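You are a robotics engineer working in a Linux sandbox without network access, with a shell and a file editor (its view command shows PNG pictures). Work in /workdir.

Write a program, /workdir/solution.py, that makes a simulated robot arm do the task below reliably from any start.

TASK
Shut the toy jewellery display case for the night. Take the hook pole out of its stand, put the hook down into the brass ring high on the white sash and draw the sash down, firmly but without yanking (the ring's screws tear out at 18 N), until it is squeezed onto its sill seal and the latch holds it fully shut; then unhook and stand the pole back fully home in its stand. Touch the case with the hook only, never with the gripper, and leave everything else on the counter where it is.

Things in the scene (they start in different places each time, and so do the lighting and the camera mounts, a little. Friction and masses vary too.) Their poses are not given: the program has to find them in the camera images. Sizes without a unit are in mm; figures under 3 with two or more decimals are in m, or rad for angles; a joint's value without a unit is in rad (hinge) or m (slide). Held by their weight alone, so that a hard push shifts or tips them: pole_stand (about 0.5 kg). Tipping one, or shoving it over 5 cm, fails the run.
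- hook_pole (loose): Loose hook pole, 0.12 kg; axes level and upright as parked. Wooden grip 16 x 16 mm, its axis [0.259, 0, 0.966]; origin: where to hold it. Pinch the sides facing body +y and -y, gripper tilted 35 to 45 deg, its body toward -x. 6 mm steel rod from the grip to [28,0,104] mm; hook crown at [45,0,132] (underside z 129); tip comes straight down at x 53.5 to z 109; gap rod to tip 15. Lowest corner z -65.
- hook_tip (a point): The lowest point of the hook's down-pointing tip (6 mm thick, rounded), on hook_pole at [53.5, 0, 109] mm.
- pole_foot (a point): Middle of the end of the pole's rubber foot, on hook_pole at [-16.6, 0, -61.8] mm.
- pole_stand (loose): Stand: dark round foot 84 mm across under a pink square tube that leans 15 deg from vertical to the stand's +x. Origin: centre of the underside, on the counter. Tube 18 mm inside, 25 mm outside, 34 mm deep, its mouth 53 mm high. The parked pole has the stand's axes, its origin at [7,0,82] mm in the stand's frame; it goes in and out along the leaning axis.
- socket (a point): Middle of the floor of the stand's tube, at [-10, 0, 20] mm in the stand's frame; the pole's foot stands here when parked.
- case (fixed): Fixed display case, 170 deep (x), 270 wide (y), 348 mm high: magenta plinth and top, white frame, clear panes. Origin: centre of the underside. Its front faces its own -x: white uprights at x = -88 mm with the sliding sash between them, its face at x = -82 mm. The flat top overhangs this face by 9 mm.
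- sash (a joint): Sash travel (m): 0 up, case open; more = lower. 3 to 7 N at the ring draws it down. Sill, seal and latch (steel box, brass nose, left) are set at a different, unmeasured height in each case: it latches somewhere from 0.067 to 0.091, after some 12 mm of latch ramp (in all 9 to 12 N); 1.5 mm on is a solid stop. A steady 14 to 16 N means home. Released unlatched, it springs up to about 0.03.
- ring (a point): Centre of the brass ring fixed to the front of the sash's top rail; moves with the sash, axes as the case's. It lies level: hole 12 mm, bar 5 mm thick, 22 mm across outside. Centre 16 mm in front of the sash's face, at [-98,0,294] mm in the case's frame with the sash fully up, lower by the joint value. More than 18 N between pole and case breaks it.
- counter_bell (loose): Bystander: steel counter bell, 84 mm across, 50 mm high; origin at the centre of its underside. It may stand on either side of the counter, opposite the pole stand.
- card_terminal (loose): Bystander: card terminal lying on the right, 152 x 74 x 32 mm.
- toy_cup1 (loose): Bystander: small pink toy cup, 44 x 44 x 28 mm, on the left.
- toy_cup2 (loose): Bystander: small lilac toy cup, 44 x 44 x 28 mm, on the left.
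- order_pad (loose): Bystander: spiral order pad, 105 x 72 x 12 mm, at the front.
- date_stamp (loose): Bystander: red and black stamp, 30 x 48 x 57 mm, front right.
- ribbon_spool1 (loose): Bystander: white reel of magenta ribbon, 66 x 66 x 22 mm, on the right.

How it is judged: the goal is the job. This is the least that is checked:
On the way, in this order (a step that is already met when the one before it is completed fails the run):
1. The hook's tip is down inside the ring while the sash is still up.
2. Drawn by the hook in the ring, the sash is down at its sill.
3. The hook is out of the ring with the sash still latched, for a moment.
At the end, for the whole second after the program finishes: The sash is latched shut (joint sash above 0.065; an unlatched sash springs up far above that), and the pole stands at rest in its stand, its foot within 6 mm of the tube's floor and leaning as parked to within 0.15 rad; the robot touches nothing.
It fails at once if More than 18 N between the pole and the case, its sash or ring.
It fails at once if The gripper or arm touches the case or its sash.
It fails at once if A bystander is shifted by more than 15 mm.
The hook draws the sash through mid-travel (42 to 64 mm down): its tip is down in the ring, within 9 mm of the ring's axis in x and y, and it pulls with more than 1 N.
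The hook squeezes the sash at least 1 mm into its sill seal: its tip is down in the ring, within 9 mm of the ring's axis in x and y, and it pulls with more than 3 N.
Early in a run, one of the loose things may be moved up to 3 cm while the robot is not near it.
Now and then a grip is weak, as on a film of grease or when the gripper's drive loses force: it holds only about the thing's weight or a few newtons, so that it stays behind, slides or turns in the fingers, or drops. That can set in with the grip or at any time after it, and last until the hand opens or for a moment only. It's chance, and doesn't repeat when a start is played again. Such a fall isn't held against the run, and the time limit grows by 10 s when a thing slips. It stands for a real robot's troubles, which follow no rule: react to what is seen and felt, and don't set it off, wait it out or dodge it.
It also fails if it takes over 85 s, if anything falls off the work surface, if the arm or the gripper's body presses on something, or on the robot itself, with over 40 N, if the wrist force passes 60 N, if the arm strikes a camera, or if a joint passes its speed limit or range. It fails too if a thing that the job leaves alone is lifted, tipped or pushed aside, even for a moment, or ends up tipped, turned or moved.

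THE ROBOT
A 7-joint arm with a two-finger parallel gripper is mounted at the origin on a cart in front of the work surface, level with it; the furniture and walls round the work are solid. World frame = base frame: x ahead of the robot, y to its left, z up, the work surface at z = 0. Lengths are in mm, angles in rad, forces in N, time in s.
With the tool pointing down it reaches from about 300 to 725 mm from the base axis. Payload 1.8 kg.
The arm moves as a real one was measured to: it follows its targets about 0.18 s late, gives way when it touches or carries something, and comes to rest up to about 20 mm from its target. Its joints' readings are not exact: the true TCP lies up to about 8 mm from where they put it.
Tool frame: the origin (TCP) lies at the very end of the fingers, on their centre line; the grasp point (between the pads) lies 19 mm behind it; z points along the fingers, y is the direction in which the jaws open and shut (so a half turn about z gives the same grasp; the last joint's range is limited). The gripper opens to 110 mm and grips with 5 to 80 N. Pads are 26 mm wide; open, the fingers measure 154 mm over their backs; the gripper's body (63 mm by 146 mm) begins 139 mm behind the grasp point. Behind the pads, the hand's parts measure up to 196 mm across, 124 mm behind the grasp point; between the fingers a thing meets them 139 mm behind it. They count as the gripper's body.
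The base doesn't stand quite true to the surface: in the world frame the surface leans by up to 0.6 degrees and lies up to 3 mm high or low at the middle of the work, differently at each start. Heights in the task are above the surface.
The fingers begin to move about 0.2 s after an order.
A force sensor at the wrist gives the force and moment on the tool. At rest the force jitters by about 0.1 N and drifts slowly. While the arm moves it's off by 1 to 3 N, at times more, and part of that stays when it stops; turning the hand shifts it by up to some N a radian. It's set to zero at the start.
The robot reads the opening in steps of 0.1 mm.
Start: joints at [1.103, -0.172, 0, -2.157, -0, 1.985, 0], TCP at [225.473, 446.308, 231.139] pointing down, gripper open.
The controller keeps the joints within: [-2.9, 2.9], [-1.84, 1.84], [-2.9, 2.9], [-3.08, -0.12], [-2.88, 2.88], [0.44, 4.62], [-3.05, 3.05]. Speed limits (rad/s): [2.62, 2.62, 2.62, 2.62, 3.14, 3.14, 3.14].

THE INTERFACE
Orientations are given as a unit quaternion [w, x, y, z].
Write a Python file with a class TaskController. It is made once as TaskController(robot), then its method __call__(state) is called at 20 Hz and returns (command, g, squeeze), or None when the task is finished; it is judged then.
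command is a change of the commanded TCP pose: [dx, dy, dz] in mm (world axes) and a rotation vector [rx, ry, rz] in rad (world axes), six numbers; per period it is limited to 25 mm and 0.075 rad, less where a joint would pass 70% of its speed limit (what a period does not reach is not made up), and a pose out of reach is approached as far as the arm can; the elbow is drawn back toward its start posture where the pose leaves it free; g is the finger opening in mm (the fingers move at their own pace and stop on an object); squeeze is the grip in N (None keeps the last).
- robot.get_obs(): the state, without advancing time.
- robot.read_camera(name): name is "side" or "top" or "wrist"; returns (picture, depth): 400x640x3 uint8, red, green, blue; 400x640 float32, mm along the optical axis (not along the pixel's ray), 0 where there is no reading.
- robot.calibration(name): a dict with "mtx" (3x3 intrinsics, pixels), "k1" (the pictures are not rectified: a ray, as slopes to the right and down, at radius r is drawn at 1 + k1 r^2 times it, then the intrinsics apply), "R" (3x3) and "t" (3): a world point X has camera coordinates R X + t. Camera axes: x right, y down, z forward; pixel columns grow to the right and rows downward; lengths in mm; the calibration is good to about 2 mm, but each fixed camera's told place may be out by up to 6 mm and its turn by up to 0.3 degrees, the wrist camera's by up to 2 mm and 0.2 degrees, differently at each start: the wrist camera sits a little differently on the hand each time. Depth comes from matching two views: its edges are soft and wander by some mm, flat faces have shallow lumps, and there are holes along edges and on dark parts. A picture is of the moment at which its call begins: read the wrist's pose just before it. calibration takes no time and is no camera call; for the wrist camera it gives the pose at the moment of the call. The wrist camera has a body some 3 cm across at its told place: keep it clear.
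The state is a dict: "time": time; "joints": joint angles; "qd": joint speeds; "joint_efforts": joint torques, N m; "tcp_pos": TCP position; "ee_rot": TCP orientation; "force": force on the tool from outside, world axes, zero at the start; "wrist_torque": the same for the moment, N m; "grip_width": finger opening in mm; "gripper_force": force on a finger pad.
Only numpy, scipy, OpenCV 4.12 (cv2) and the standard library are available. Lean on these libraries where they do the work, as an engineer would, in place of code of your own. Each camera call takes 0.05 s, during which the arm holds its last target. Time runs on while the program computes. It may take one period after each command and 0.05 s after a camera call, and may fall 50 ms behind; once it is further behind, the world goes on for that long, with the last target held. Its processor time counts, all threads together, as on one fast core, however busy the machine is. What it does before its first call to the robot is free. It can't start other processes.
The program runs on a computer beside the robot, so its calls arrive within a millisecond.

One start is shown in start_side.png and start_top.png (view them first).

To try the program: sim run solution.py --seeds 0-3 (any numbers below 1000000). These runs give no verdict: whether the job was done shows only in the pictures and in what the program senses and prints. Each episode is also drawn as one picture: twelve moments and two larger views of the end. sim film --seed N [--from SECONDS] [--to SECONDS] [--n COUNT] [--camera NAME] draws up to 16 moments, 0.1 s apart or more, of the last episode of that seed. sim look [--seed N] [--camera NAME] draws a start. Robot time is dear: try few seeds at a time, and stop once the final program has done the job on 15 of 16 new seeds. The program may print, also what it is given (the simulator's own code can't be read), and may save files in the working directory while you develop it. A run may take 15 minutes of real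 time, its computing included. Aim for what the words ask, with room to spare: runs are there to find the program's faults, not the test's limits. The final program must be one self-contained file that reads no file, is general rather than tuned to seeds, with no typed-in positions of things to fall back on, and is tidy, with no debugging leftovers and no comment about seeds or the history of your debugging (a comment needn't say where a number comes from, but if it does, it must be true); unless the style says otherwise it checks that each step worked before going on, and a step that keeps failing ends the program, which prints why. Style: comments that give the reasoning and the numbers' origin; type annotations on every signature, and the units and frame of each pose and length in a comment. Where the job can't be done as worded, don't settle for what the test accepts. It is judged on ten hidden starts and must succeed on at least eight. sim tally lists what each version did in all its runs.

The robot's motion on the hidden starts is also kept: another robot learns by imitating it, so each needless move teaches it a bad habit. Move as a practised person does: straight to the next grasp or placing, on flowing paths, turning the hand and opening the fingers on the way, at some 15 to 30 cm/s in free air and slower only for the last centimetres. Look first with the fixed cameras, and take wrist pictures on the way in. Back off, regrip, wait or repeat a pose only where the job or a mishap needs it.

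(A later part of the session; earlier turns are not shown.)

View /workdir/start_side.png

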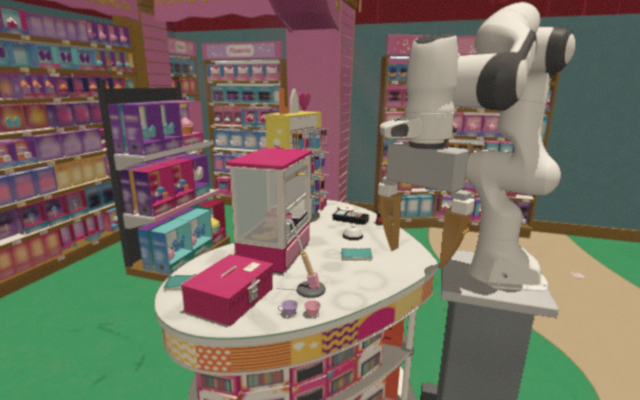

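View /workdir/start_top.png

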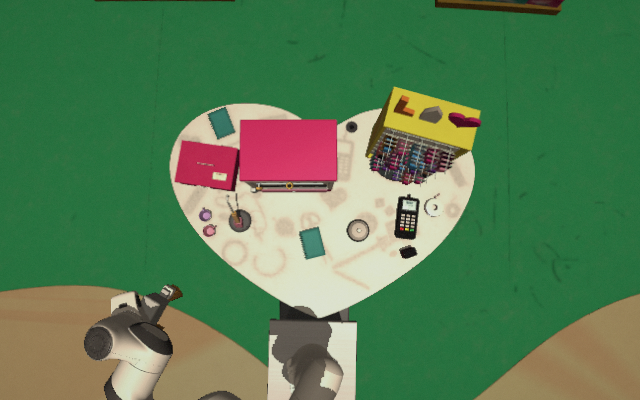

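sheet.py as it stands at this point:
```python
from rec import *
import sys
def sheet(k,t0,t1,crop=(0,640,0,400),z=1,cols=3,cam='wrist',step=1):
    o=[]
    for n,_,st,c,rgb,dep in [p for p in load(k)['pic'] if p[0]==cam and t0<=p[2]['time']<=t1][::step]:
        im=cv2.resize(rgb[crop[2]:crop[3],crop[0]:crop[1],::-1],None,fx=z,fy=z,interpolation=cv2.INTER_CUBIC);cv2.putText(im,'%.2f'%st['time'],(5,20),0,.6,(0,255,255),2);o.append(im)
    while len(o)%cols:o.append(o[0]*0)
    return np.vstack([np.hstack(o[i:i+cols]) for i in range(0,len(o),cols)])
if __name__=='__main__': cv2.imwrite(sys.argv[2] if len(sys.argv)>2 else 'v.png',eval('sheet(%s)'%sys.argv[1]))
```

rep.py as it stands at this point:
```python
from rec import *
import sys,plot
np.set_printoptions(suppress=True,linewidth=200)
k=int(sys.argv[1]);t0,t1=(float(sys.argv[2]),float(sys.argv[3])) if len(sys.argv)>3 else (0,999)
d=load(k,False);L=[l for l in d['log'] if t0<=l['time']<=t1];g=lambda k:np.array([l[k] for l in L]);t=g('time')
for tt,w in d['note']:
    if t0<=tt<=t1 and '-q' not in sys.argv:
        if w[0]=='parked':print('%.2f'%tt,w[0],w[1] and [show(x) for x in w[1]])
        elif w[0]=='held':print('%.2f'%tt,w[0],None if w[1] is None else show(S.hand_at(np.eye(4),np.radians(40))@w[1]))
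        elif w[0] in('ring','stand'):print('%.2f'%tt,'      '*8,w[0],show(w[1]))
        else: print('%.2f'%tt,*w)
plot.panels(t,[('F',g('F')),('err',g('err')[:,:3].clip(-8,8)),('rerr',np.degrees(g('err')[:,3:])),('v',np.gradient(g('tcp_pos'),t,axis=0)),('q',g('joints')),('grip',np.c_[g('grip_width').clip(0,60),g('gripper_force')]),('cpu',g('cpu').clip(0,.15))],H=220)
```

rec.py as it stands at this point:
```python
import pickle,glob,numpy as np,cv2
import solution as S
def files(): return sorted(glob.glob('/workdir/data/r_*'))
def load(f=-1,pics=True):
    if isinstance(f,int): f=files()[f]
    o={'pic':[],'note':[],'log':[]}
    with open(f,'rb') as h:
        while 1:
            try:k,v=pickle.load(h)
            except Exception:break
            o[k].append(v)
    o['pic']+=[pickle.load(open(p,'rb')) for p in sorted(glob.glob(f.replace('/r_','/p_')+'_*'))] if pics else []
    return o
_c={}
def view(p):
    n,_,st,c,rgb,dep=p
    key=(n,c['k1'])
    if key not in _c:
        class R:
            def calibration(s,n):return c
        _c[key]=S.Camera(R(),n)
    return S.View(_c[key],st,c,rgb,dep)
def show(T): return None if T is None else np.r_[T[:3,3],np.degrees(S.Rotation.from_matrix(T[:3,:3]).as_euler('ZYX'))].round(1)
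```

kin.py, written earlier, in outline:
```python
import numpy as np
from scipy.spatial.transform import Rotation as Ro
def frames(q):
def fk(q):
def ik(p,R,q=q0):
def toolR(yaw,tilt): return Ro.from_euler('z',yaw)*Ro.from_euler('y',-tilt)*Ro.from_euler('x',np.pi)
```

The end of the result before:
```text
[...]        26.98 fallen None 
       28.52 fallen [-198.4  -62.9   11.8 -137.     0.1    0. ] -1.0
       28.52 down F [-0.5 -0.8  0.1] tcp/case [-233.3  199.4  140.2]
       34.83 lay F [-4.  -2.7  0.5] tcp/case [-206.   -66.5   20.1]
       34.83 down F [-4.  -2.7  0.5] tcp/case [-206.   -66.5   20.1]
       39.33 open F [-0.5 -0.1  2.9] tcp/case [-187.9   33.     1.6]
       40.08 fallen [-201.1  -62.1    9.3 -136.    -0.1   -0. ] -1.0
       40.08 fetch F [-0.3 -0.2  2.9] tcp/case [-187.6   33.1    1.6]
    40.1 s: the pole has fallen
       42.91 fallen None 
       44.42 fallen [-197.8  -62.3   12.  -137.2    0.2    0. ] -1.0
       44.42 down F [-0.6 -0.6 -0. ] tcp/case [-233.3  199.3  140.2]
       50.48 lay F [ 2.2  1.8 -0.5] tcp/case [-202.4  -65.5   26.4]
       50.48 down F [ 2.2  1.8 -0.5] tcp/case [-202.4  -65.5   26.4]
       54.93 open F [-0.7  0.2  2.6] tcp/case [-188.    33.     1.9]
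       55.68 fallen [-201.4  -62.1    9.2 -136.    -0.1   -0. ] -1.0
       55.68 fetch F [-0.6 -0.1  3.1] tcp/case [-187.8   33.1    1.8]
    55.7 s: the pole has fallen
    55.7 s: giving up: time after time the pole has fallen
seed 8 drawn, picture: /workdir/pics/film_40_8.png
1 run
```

```bash
cd /workdir && OMP_NUM_THREADS=1 python - <<'EOF'
from sheet import *
np.set_printoptions(suppress=True,linewidth=200)
cv2.imwrite('v2.png',np.vstack([np.hstack([sheet(-2,16.1,16.3,cols=1),sheet(-2,24.9,25.1,cols=1)]),np.hstack([sheet(-1,11,11.3,cols=1),sheet(-1,12.6,12.9,cols=1)])]))
d=load(-1,False);print([(round(l['time'],2),round(l['gripper_force'],1),round(l['grip_width'],1)) for l in d['log'] if 4.1<l['time']<5.2])
for l in d['log'][::3]:
    if 15.5<l['time']<19: print('%.2f'%l['time'],l['tcp_pos'].round(),l['target'][:3,3].round(),l['force'].round(1),l['wrist_torque'].round(1),l['joints'].round(2))
EOF
OMP_NUM_THREADS=1 python rep.py -1 1 5.3 | grep -E "held|parked"
```

View /workdir/v2.png

```text
[(4.12, 0.0, 36.9), (4.17, 0.8, 20.1), (4.28, 79.9, 13.3), (4.33, 79.9, 13.3), (4.38, 79.9, 13.3), (4.47, 4.4, 15.6), (4.53, 3.4, 15.8), (4.58, 3.3, 15.8), (4.67, 3.2, 15.8), (4.72, 3.2, 15.8), (4.78, 3.2, 15.8), (4.88, 3.2, 15.8), (4.92, 3.2, 15.8), (4.97, 3.2, 15.8), (5.03, 3.2, 15.6), (5.12, 3.2, 15.6), (5.17, 3.2, 15.6)]
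15.53 [506.  95.  91.] [509.  81.  85.] [-0.   1.7  1.4] [ 0.6 -0.1  0. ] [ 0.38  0.11 -0.06 -2.21 -0.3   2.2   2.1 ]
15.68 [508.  85.  87.] [511.  72.  81.] [1.6 2.5 0.6] [ 0.6 -0.2  0. ] [ 0.37  0.13 -0.08 -2.19 -0.28  2.19  2.16]
15.82 [510.  76.  83.] [513.  63.  77.] [0.1 0.  0.1] [ 0.6 -0.2  0. ] [ 0.36  0.15 -0.09 -2.17 -0.27  2.18  2.22]
15.97 [512.  67.  79.] [514.  55.  72.] [ 0.7  0.4 -1.2] [ 0.5 -0.3  0. ] [ 0.35  0.17 -0.1  -2.15 -0.25  2.17  2.27]
16.12 [513.  58.  74.] [516.  46.  68.] [ 0.6  1.9 -0.1] [ 0.5 -0.3  0. ] [ 0.34  0.19 -0.11 -2.13 -0.23  2.16  2.32]
16.27 [515.  50.  70.] [517.  39.  63.] [ 0.8  1.3 -0.1] [ 0.5 -0.4  0. ] [ 0.32  0.21 -0.12 -2.11 -0.22  2.15  2.36]
16.43 [517.  42.  65.] [519.  32.  57.] [ 0.1  1.4 -1.4] [ 0.5 -0.4  0. ] [ 0.31  0.23 -0.12 -2.1  -0.2   2.15  2.41]
16.57 [518.  35.  60.] [520.  25.  52.] [ 0.1  0.3 -0.2] [ 0.4 -0.4  0. ] [ 0.3   0.25 -0.13 -2.08 -0.19  2.14  2.45]
16.73 [520.  28.  54.] [521.  19.  45.] [0.6 1.9 1.2] [ 0.4 -0.5  0. ] [ 0.28  0.27 -0.14 -2.07 -0.17  2.14  2.49]
16.88 [522.  24.  51.] [523.  14.  38.] [-1.1  2.2  3.3] [ 0.5 -0.4  0. ] [ 0.27  0.28 -0.14 -2.06 -0.16  2.14  2.52]
17.02 [522.  18.  47.] [523.  11.  28.] [-1.4  1.   4.2] [ 0.4 -0.4 -0. ] [ 0.26  0.3  -0.14 -2.05 -0.14  2.14  2.55]
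17.18 [521.  10.  35.] [523.  10.  25.] [-3.2 -0.8  4.4] [ 0.1 -0.3 -0. ] [ 0.24  0.32 -0.14 -2.04 -0.13  2.15  2.57]
17.32 [522.   8.  28.] [523.  10.  25.] [-3.8 -0.7  0.6] [ 0.2 -0.1 -0. ] [ 0.24  0.33 -0.14 -2.05 -0.13  2.17  2.58]
17.48 [522.   8.  28.] [523.  10.  25.] [-3.1 -1.1  1.2] [ 0.2 -0.2 -0. ] [ 0.24  0.33 -0.14 -2.05 -0.13  2.17  2.59]
17.62 [522.   8.  28.] [523.  10.  24.] [-3.2 -1.8  1.5] [ 0.1 -0.2 -0. ] [ 0.24  0.33 -0.14 -2.05 -0.13  2.17  2.59]
17.77 [521.   9.  28.] [523.  10.  21.] [-4.6 -4.9  3.5] [-0.1 -0.2 -0.1] [ 0.23  0.33 -0.14 -2.05 -0.13  2.17  2.59]
17.93 [521.   9.  27.] [521.   9.  27.] [-4.  -5.2  3.7] [-0.1 -0.2 -0.1] [ 0.23  0.33 -0.14 -2.05 -0.13  2.17  2.59]
18.07 [521.   9.  27.] [521.   9.  27.] [-3.9 -2.7  2.9] [ 0.1 -0.2 -0. ] [ 0.23  0.33 -0.13 -2.05 -0.13  2.17  2.59]
18.23 [521.   9.  27.] [521.   9.  27.] [-4.5 -2.8  3. ] [ 0.1 -0.2 -0. ] [ 0.23  0.33 -0.13 -2.05 -0.13  2.17  2.59]
18.38 [521.   9.  27.] [521.   9.  27.] [-4.3 -3.2  3.6] [ 0.  -0.2 -0.1] [ 0.23  0.33 -0.13 -2.05 -0.13  2.17  2.59]
18.52 [521.   9.  27.] [521.   9.  27.] [-5.5 -1.9  3.2] [ 0.1 -0.1 -0. ] [ 0.23  0.33 -0.13 -2.05 -0.13  2.17  2.59]
18.68 [521.   9.  27.] [521.   9.  27.] [-4.7 -1.9  2.9] [ 0.1 -0.1 -0. ] [ 0.23  0.33 -0.13 -2.05 -0.13  2.17  2.59]
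18.82 [521.   9.  27.] [521.   9.  28.] [-4.1 -1.3  2.5] [ 0.2 -0.2 -0. ] [ 0.22  0.33 -0.13 -2.05 -0.14  2.17  2.59]
18.98 [521.   9.  27.] [514.   8.  37.] [-2.6 -1.3  1.5] [ 0.2 -0.3 -0. ] [ 0.22  0.33 -0.12 -2.05 -0.14  2.17  2.59]
1.48 parked [array([487.8, 270.6,  88.5,  -5.8,   3.7,   0.4])]
1.77 parked [array([487.5, 269. ,  88.6,  -5.3,   3.5,   0.3])]
2.08 parked [array([486. , 268.8,  88.1,  -5.7,   3.8,   0.1])]
2.38 parked [array([485. , 268.2,  87.2,  -5.6,   4. ,   0. ])]
2.67 parked [array([484.1, 268.8,  86.4,  -5.6,   4.1,  -0. ])]
2.98 parked [array([482.4, 269.1,  86. ,  -4.4,   4.2,   0.1])]
3.27 parked [array([481.2, 270.4,  85.7,  -4.9,   4.4,  -0. ])]
3.58 parked [array([480.5, 270.4,  85.4,  -5.5,   4.4,  -0.1])]
4.28 held [-1.1  1.3  2.6  0.  -0.2 -0.2]
4.47 held [-1.3  0.9  2.6  0.  -0.1 -0.1]
4.67 held [-0.2  0.8  2.1  0.  -0.5  0. ]
4.88 held [ -3.4   1.2 -12.3   0.   -0.2  -0.1]
5.12 held [ -4.7   1.6 -19.8   0.    0.3  -0.1]
```

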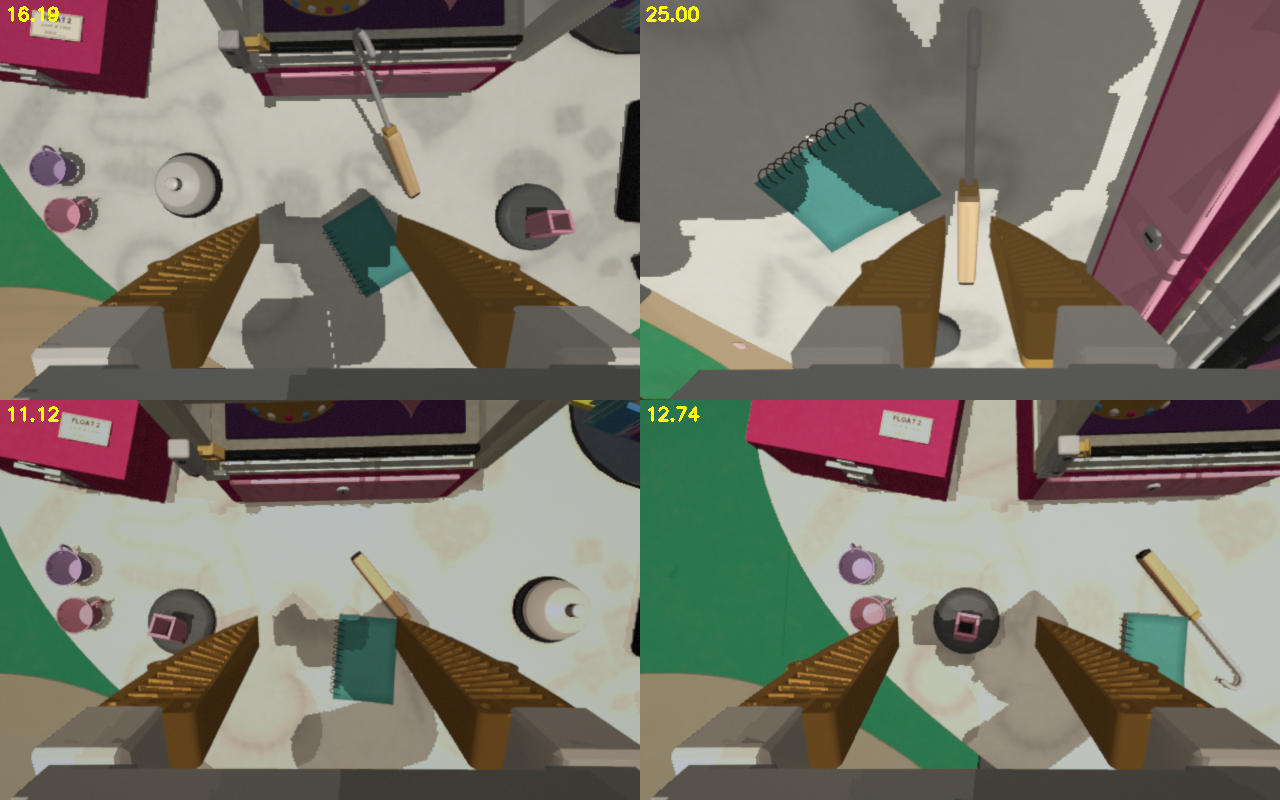

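```bash
cd /workdir && sim film --seed 8 --from 16.5 --to 19 --n 4 --camera side; OMP_NUM_THREADS=1 python - <<'EOF'
from rec import *
import kin
np.set_printoptions(suppress=True,linewidth=200)
d=load(-1);L=d['log'];F=np.array([np.linalg.norm(l['force']) for l in L]);case=S.find_case(view(d['pic'][0]))
print([(round(L[i]['time'],2),F[i].round(1)) for i in np.argsort(-F)[:12]])
l=[l for l in L if l['time']>18][0];T=S.tcp_pose(l)
print(S.local(case,[f[:3,3] for f in kin.frames(l['joints'])]).round(), S.local(case,S.place(T,S.HAND_EXTREMES)).round())
EOF
```

```text
picture: /workdir/pics/part_3_8.png
[(31.98, np.float64(32.7)), (47.88, np.float64(29.4)), (48.18, np.float64(27.6)), (48.13, np.float64(24.5)), (48.08, np.float64(20.9)), (48.03, np.float64(15.8)), (48.23, np.float64(14.3)), (47.98, np.float64(11.1)), (47.93, np.float64(10.5)), (32.02, np.float64(9.7)), (32.08, np.float64(9.4)), (17.88, np.float64(8.2))]
[[-720.  -31.  333.]
 [-720.  -31.  333.]
 [-617.  -15.  631.]
 [-539.  -14.  605.]
 [-215.  -16.  383.]
 [-215.  -16.  383.]
 [-130.   -8.  364.]] [[-225.  -92.  267.]
 [ -99.  -76.  172.]
 [-189.   39.  172.]
 [-147. -114.  188.]
 [-237.    1.  188.]
 [-174.  -74.   24.]
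 [-205.  -35.   24.]
 [-194.  -90.   31.]
 [-225.  -51.   31.]]
```

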